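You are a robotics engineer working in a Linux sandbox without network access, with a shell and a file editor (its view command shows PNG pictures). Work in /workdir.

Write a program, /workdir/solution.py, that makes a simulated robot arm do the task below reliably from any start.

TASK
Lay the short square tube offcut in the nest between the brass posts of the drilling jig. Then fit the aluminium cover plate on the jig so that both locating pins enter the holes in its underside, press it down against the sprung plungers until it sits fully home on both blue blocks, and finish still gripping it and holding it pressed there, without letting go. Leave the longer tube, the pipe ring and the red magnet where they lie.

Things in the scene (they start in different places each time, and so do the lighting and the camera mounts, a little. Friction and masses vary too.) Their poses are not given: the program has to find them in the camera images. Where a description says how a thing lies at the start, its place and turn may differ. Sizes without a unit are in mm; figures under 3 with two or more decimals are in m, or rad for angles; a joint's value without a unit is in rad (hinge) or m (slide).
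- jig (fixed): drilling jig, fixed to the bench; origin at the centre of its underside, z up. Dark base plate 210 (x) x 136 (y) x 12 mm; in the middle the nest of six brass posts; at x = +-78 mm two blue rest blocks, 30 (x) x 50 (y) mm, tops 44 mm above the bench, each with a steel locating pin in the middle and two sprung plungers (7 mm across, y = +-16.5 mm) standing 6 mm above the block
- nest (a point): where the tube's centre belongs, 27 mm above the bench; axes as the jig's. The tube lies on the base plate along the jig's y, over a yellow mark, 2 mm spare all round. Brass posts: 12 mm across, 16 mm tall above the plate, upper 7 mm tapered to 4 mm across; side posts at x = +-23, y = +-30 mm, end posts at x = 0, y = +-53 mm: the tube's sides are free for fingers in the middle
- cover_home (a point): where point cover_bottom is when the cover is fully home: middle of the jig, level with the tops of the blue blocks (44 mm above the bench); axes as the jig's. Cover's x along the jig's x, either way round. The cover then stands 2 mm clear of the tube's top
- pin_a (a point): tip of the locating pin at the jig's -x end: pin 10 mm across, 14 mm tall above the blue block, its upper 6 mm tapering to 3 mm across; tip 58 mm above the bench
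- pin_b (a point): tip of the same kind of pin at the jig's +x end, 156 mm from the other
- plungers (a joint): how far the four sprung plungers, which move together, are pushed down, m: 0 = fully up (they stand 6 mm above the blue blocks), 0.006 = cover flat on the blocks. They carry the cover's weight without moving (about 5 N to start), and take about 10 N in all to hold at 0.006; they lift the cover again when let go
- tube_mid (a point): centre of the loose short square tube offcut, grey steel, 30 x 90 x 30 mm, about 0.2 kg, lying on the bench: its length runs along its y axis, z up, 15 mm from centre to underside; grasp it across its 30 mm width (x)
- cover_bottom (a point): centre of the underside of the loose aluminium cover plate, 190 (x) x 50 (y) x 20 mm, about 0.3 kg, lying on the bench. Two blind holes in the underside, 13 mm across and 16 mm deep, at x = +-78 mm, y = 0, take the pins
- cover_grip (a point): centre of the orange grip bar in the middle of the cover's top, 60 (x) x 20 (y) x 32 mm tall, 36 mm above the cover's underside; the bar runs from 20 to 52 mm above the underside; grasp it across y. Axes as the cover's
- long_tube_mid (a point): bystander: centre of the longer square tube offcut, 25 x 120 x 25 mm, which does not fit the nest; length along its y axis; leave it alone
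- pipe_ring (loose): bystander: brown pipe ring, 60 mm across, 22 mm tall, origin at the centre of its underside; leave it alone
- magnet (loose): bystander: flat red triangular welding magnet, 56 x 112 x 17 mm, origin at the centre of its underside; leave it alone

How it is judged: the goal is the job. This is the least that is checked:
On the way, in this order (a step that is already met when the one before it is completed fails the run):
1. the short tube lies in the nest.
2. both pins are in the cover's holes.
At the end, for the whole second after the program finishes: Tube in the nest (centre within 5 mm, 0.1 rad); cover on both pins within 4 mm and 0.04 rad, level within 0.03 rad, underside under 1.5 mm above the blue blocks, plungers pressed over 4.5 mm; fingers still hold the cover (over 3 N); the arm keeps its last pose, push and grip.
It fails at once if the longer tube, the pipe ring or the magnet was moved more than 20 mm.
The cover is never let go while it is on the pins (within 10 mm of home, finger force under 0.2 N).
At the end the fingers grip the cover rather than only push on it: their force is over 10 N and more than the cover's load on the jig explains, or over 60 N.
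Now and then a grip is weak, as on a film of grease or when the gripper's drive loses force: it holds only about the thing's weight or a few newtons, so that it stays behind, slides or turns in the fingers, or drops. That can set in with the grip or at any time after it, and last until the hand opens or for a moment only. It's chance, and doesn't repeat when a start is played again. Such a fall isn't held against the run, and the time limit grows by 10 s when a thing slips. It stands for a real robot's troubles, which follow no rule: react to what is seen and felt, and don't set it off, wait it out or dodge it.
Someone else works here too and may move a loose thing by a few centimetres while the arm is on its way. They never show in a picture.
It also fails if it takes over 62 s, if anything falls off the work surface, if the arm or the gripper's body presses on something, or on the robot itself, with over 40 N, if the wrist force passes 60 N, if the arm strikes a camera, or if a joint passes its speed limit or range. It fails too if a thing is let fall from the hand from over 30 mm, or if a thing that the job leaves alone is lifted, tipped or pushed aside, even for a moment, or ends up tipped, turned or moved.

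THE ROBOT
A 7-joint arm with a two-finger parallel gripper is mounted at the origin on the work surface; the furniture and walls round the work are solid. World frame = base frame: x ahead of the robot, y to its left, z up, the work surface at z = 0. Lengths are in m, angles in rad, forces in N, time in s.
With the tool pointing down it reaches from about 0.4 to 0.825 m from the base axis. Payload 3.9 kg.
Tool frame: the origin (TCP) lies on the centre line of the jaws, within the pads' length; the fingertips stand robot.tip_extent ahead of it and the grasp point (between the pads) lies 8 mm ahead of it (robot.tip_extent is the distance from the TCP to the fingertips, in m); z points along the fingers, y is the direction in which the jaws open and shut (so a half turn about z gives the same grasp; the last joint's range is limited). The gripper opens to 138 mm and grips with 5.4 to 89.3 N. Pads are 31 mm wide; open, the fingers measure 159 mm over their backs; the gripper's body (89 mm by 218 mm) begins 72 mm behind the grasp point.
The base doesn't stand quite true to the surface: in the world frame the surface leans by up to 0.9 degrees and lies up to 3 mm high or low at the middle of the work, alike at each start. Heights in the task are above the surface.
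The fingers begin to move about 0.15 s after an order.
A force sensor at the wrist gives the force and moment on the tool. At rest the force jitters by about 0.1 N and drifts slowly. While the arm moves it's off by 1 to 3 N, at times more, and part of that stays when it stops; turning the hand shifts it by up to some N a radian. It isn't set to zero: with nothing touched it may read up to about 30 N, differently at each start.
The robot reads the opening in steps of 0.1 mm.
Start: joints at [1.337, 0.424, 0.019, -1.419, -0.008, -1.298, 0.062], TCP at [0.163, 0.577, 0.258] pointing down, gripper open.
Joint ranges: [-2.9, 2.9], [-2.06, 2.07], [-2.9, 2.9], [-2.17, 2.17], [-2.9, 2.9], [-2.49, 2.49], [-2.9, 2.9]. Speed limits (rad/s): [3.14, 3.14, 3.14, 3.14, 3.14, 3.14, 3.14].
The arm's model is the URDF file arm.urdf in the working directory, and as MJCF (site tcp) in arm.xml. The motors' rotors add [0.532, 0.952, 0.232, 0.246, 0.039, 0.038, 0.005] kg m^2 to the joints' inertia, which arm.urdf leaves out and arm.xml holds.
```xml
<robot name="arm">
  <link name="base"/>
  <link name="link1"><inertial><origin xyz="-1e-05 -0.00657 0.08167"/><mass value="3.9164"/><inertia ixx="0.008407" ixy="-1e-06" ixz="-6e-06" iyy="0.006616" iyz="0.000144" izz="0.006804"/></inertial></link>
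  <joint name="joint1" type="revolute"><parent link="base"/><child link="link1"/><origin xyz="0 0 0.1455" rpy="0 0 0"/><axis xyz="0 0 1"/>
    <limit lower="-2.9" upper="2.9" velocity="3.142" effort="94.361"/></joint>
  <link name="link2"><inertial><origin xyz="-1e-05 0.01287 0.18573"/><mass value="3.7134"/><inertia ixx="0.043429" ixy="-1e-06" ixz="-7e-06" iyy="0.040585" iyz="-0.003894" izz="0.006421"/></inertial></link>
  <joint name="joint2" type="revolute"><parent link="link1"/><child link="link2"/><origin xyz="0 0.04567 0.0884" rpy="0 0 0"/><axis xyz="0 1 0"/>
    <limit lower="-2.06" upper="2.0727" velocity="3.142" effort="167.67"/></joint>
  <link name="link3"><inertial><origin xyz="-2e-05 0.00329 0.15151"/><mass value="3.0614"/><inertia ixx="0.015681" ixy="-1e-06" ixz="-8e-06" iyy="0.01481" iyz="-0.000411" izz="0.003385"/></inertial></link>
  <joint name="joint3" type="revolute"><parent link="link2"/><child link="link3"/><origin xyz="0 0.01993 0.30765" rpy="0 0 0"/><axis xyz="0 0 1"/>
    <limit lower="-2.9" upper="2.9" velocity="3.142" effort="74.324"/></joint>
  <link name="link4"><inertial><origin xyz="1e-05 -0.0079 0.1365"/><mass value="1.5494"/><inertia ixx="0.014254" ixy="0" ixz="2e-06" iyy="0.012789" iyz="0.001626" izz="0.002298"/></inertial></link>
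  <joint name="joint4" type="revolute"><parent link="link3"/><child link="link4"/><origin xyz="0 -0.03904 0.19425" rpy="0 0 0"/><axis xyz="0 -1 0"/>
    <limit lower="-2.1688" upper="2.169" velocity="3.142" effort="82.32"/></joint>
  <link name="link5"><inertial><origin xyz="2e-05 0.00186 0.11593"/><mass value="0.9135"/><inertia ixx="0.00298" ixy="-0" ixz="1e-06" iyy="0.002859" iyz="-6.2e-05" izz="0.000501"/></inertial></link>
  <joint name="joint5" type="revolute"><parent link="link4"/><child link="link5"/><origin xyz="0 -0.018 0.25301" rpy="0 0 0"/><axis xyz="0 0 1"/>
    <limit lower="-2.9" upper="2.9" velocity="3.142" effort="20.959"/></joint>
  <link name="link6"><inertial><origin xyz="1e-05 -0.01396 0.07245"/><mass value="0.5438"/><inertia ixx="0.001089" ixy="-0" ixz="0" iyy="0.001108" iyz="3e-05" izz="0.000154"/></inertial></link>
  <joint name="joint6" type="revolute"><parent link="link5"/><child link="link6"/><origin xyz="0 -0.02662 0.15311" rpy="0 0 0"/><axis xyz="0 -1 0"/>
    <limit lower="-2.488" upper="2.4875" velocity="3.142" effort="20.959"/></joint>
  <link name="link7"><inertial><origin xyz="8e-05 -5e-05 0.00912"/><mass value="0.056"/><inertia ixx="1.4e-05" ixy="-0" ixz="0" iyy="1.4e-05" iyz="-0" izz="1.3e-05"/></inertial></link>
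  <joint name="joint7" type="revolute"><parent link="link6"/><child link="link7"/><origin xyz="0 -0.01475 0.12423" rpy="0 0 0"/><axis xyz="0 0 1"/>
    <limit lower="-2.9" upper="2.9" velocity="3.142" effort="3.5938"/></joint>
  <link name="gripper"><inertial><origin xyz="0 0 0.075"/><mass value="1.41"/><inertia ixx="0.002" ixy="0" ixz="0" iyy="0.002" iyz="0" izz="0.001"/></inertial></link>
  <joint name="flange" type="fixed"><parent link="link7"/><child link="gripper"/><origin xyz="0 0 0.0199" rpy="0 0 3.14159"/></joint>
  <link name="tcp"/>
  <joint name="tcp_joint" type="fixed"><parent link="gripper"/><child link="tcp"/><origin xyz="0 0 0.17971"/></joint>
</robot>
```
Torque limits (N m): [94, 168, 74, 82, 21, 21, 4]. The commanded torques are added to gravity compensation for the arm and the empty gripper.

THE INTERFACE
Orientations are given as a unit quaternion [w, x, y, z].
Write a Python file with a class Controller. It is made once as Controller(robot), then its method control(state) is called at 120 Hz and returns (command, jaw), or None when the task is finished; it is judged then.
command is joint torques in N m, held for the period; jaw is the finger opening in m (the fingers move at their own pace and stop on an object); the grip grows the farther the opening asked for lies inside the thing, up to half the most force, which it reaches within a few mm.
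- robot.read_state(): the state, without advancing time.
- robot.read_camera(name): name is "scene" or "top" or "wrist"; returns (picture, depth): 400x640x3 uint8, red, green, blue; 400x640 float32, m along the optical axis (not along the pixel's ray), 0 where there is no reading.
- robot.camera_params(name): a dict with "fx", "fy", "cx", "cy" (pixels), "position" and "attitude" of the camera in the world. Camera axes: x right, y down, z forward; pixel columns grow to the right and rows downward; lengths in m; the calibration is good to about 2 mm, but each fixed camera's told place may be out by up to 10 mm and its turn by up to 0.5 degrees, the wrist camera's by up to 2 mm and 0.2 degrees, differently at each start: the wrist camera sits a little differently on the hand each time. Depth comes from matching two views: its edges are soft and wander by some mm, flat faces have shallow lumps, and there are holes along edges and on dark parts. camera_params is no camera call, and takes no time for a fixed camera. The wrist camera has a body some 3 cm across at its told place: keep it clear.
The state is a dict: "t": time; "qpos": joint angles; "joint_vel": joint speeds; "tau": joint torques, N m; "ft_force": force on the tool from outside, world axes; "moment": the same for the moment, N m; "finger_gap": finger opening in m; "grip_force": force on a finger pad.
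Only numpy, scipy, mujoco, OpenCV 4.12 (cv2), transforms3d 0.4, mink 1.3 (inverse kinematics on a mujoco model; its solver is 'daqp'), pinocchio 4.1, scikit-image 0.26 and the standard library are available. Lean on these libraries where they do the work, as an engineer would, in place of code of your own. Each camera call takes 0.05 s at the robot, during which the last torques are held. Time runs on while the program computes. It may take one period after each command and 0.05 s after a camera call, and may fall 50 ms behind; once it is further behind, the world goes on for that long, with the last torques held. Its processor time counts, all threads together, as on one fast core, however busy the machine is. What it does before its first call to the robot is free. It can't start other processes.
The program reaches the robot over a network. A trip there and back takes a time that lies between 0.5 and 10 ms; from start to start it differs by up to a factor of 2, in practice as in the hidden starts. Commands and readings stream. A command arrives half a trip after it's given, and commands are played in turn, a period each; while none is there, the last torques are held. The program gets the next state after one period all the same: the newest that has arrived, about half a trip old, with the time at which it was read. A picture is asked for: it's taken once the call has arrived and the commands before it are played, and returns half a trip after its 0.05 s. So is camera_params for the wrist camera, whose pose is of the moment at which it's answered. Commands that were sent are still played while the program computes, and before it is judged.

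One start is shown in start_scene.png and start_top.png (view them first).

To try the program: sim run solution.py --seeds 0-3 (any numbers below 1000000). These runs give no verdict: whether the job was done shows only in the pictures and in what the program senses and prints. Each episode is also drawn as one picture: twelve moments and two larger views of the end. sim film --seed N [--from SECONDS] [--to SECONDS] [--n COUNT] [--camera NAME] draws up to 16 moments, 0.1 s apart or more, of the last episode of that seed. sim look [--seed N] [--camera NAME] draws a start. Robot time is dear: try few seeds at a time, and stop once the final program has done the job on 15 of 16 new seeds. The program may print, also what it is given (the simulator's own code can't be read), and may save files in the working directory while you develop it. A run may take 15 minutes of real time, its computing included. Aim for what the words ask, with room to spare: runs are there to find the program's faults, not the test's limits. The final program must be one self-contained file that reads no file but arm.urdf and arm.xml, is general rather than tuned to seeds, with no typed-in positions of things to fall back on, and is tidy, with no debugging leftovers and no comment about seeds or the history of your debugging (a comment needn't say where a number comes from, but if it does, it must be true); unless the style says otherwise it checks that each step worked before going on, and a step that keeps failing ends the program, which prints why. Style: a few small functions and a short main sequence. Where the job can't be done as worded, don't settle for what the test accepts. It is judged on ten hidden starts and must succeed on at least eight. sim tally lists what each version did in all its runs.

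View /workdir/start_scene.png

View /workdir/start_top.png

```bash
cd /workdir; ls -la; cat arm.xml; sim --help; sim run --help; nproc
```

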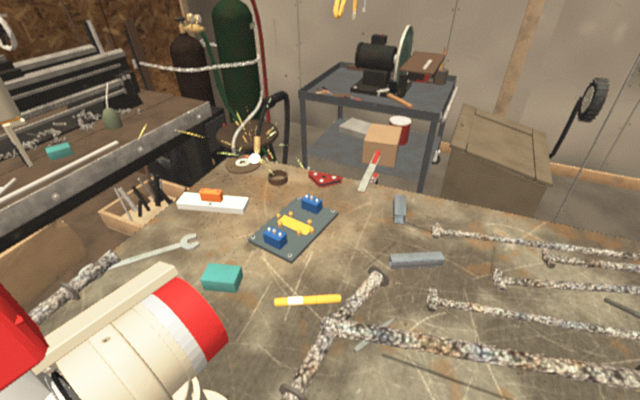

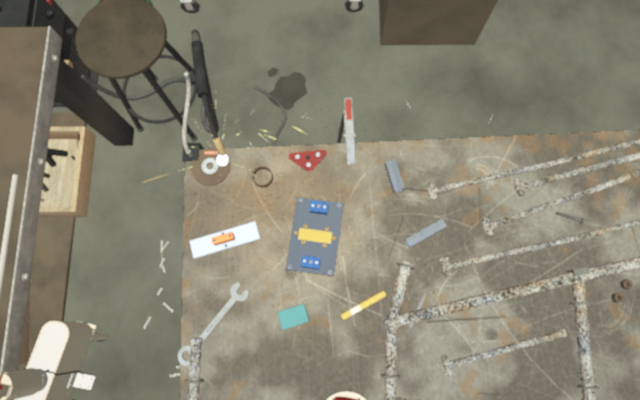

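```text
total 784
drwxr-xr-x  3 agent agent   4096 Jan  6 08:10 .
drwxr-xr-x 23 root  root    4096 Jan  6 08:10 ..
-rw-r--r--  1 agent agent   3475 Jan  1  1970 arm.urdf
-rw-r--r--  1 agent agent   2416 Jan  1  1970 arm.xml
drwxr-xr-x  2 agent agent   4096 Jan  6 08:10 pics
-rw-r--r--  1 agent agent 437778 Jan  1  1970 start_scene.png
-rw-r--r--  1 agent agent 341359 Jan  1  1970 start_top.png
<mujoco model="arm">
  <compiler angle="radian" eulerseq="XYZ"/>
  <worldbody>
    <body name="link1" pos="0 0 0.1455" euler="0 0 0">
      <joint name="joint1" axis="0 0 1" range="-2.9 2.9" armature="0.532"/>
      <inertial pos="-1e-05 -0.00657 0.08167" mass="3.9164" fullinertia="0.008407 0.006616 0.006804 -1e-06 -6e-06 0.000144"/>
      <body name="link2" pos="0 0.04567 0.0884" euler="0 0 0">
        <joint name="joint2" axis="0 1 0" range="-2.06 2.0727" armature="0.952"/>
        <inertial pos="-1e-05 0.01287 0.18573" mass="3.7134" fullinertia="0.043429 0.040585 0.006421 -1e-06 -7e-06 -0.003894"/>
        <body name="link3" pos="0 0.01993 0.30765" euler="0 0 0">
          <joint name="joint3" axis="0 0 1" range="-2.9 2.9" armature="0.232"/>
          <inertial pos="-2e-05 0.00329 0.15151" mass="3.0614" fullinertia="0.015681 0.01481 0.003385 -1e-06 -8e-06 -0.000411"/>
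          <body name="link4" pos="0 -0.03904 0.19425" euler="0 0 0">
            <joint name="joint4" axis="0 -1 0" range="-2.1688 2.169" armature="0.246"/>
            <inertial pos="1e-05 -0.0079 0.1365" mass="1.5494" fullinertia="0.014254 0.012789 0.002298 0 2e-06 0.001626"/>
            <body name="link5" pos="0 -0.018 0.25301" euler="0 0 0">
              <joint name="joint5" axis="0 0 1" range="-2.9 2.9" armature="0.0391"/>
              <inertial pos="2e-05 0.00186 0.11593" mass="0.9135" fullinertia="0.00298 0.002859 0.000501 -0 1e-06 -6.2e-05"/>
              <body name="link6" pos="0 -0.02662 0.15311" euler="0 0 0">
                <joint name="joint6" axis="0 -1 0" range="-2.488 2.4875" armature="0.0385"/>
                <inertial pos="1e-05 -0.01396 0.07245" mass="0.5438" fullinertia="0.001089 0.001108 0.000154 -0 0 3e-05"/>
                <body name="link7" pos="0 -0.01475 0.12423" euler="0 0 0">
                  <joint name="joint7" axis="0 0 1" range="-2.9 2.9" armature="0.00528"/>
                  <inertial pos="8e-05 -5e-05 0.00912" mass="0.056" fullinertia="1.4e-05 1.4e-05 1.3e-05 -0 0 -0"/>
                  <body name="gripper" pos="0 0 0.0199" euler="0 0 3.14159">
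                    <inertial pos="0 0 0.075" mass="1.41" diaginertia="0.002 0.002 0.001"/>
                    <site name="tcp" pos="0 0 0.17971"/>
                  </body>
                </body>
              </body>
            </body>
          </body>
        </body>
      </body>
    </body>
  </worldbody>
</mujoco>usage: sim [-h] {run,look,film,tally} ...

positional arguments:
  {run,look,film,tally}

options:
  -h, --help            show this help message and exit
usage: sim run [-h] [--seeds SEEDS] [--film] program

positional arguments:
  program

options:
  -h, --help     show this help message and exit
  --seeds SEEDS
  --film
4
```

```bash
cd /workdir; sim look --help; sim film --help; for s in 1 2 3 4 5 6; do sim look --seed $s --camera top; done; sim look --seed 1 --camera wrist; sim look --seed 1; ls pics; sim tally
```

```text
usage: sim look [-h] [--seed SEED] [--camera CAMERA]

options:
  -h, --help       show this help message and exit
  --seed SEED
  --camera CAMERA
usage: sim film [-h] [--seed SEED] [--from START] [--to STOP] [--n N]
                [--camera CAMERA]

options:
  -h, --help       show this help message and exit
  --seed SEED
  --from START
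  --to STOP
  --n N
  --camera CAMERA
picture: /workdir/pics/look_1.png
picture: /workdir/pics/look_2.png
picture: /workdir/pics/look_3.png
picture: /workdir/pics/look_4.png
picture: /workdir/pics/look_5.png
picture: /workdir/pics/look_6.png
picture: /workdir/pics/look_7.png
picture: /workdir/pics/look_8.png
look_1.png
look_2.png
look_3.png
look_4.png
look_5.png
look_6.png
look_7.png
look_8.png
no runs yet
```

```bash
cd /workdir; python -c "
import cv2,numpy as np
im=[cv2.imread(f'pics/look_{i}.png') for i in range(1,9)]
print([i.shape for i in im])
im=[cv2.resize(i,(640,400)) for i in im]
cv2.imwrite('m.png',np.vstack([np.hstack(im[i:i+2]) for i in range(0,8,2)]))"
```

View /workdir/m.png

```text
[(400, 640, 3), (400, 640, 3), (400, 640, 3), (400, 640, 3), (400, 640, 3), (400, 640, 3), (400, 640, 3), (400, 640, 3)]
```

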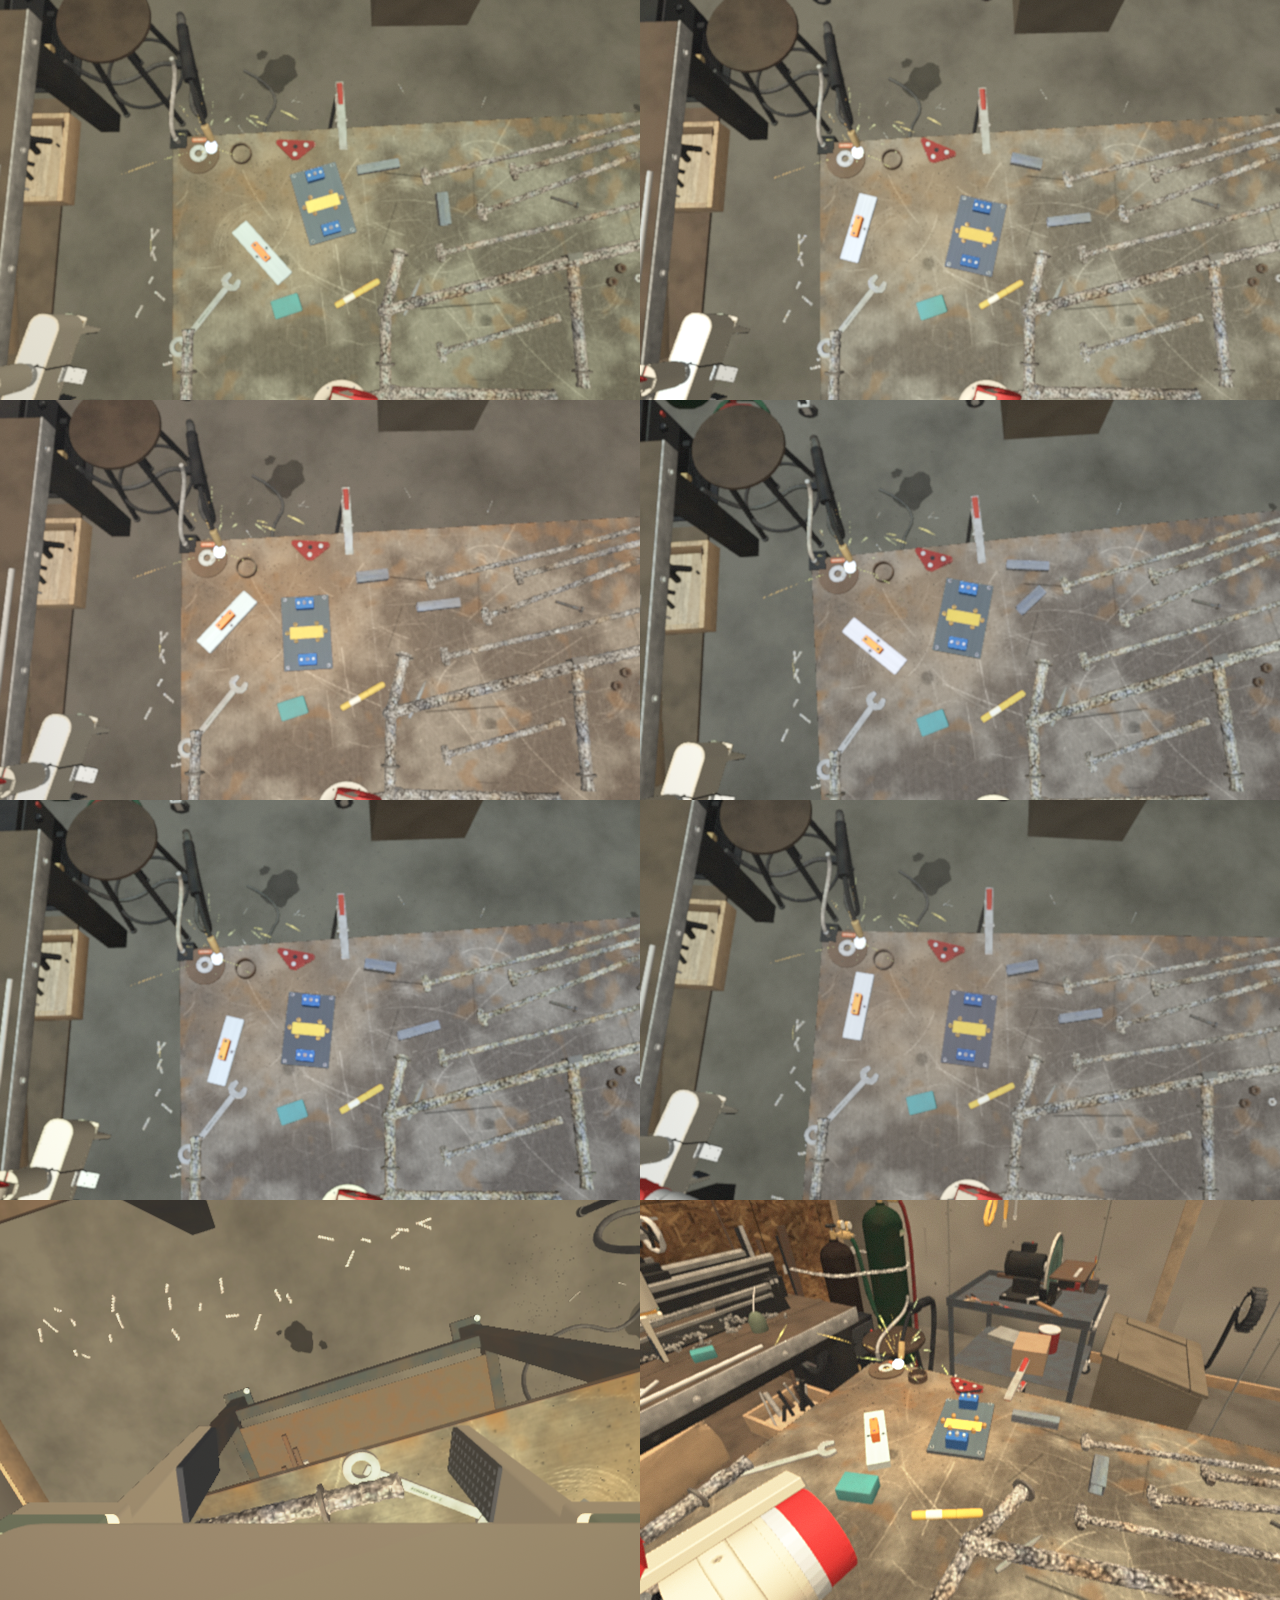

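```bash
cd /workdir; mkdir -p d; cat > probe0.py <<'E'
import numpy as np, pickle, mujoco
class Controller:
    def __init__(s, robot):
        s.r=robot; s.n=0
        print([a for a in dir(robot) if not a.startswith('_')], robot.tip_extent)
    def control(s, st):
        s.n+=1
        if s.n==1:
            print(st); s.q=np.array(st['qpos'])
            out={}
            for c in ('scene','top','wrist'):
                out[c]=(s.r.read_camera(c), s.r.camera_params(c)); print(c,out[c][1], s.r.read_state()['t'])
            out['st']=st
            pickle.dump(out,open('d/p0.pkl','wb'))
        if s.n%5==0: print(st)
        if s.n>15: return None
        return np.zeros(7),0.138
E
sim run probe0.py --seeds 0; ls d pics
```

```text
seed 0: ran (1.57 s)
  peaks (forces smoothed over 0.04 s; joint_speed as a share of its limit): {'wrist_N': 4.64, 'joint_speed': 0.03}
  printed:
    ['Unreachable', 'camera_params', 'read_camera', 'read_state', 'tip_extent'] 0.019
    {'t': 0.0, 'qpos': array([ 1.33380784,  0.43498336,  0.02612426, -1.42875208, -0.00328022,
           -1.30109239,  0.05775665]), 'joint_vel': array([-9.75774921e-04, -3.98183313e-04, -7.99950172e-04, -4.46531532e-05,
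            4.72272819e-04,  1.51053997e-03,  1.47481338e-04]), 'tau': array([ 4.57016296e-02, -2.80822980e+01, -1.52856906e+00,  1.21073468e+01,
           -7.94023094e-01, -1.57074438e-01,  9.86032191e-03]), 'ft_force': array([  3.51967533,   6.75563313, -11.31509934]), 'moment': array([ 0.17757312, -0.22062633, -0.0796681 ]), 'grip_force': 0.0, 'finger_gap': 0.137588}
    scene {'fx': 339.29539877534387, 'fy': 339.29539877534387, 'cx': 322.43607317050754, 'cy': 203.14464730494535, 'position': array([-0.05936093, -0.27283175,  0.5631919 ]), 'attitude': array([-0.38259727,  0.75282417, -0.48344973,  0.230546  ])} 0.05
    top {'fx': 487.8218650441323, 'fy': 487.8218650441323, 'cx': 325.86991120900757, 'cy': 203.99242822675578, 'position': array([0.28533435, 0.06597866, 1.34963477]), 'attitude': array([ 0.07274087, -0.70083696,  0.70519258, -0.07899208])} 0.1
    wrist {'fx': 324.5614065777512, 'fy': 324.5614065777512, 'cx': 316.8279960807562, 'cy': 196.9226760167732, 'position': array([0.17216005, 0.65981379, 0.40651591]), 'attitude': array([ 0.14449073,  0.98036278, -0.13223364, -0.02292423])} 0.15
    {'t': 0.1833, 'qpos': array([ 1.33372694,  0.43483795,  0.0261059 , -1.42849699, -0.00336848,
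           -1.29414003,  0.0577259 ]), 'joint_vel': array([ 4.41134736e-04,  5.56577425e-04, -3.27774037e-04,  4.72765604e-04,
            5.55067744e-05,  2.19941135e-04, -2.05631170e-04]), 'tau': array([ 4.77159075e-02, -3.05475666e+01, -1.07016532e+00,  1.28157488e+01,
           -7.39871895e-01, -4.98405685e-02,  8.60343113e-03]), 'ft_force': array([  3.18106671,   7.50555858, -10.11743505]), 'moment': array([ 0.16366142, -0.22019239, -0.0710913 ]), 'grip_force': 0.0, 'finger_gap': 0.137588}
    {'t': 0.225, 'qpos': array([ 1.33376099,  0.43276541,  0.02577637, -1.42706575, -0.00389964,
           -1.29465779,  0.05776743]), 'joint_vel': array([-6.87641951e-05, -2.25058211e-04,  3.74534542e-04,  5.18328064e-04,
           -1.73522769e-04, -2.56213818e-04,  4.97981486e-05]), 'tau': array([ 6.16928000e-02, -3.04929218e+01, -1.06739547e+00,  1.28434585e+01,
           -7.33959783e-01, -3.22406704e-02,  4.37948810e-03]), 'ft_force': array([ 3.96819563,  7.09198189, -6.03428638]), 'moment': array([ 0.1617822 , -0.28765355, -0.07224995]), 'grip_force': 0.0, 'finger_gap': 0.137588}
    {'t': 0.2667, 'qpos': array([ 1.33359798,  0.43370336,  0.02590257, -1.4277921 , -0.00369923,
           -1.29346703,  0.05777017]), 'joint_vel': array([-0.00018823,  0.00038896,  0.00047026,  0.00053239, -0.00042545,
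           -0.00027313, -0.00023731]), 'tau': array([ 5.25278968e-02, -3.05196279e+01, -1.06325802e+00,  1.28439828e+01,
           -7.32250216e-01, -2.66924318e-02, -1.82935711e-02]), 'ft_force': array([ 4.6353665 ,  8.2863624 , -9.13606664]), 'moment': array([ 0.36030493, -0.31621267, -0.07541316]), 'grip_force': 0.0, 'finger_gap': 0.137588}
seed 0 drawn, picture: /workdir/pics/film_1_0.png
1 run
d:
p0.pkl

pics:
film_1_0.png
look_1.png
look_2.png
look_3.png
look_4.png
look_5.png
look_6.png
look_7.png
look_8.png
```

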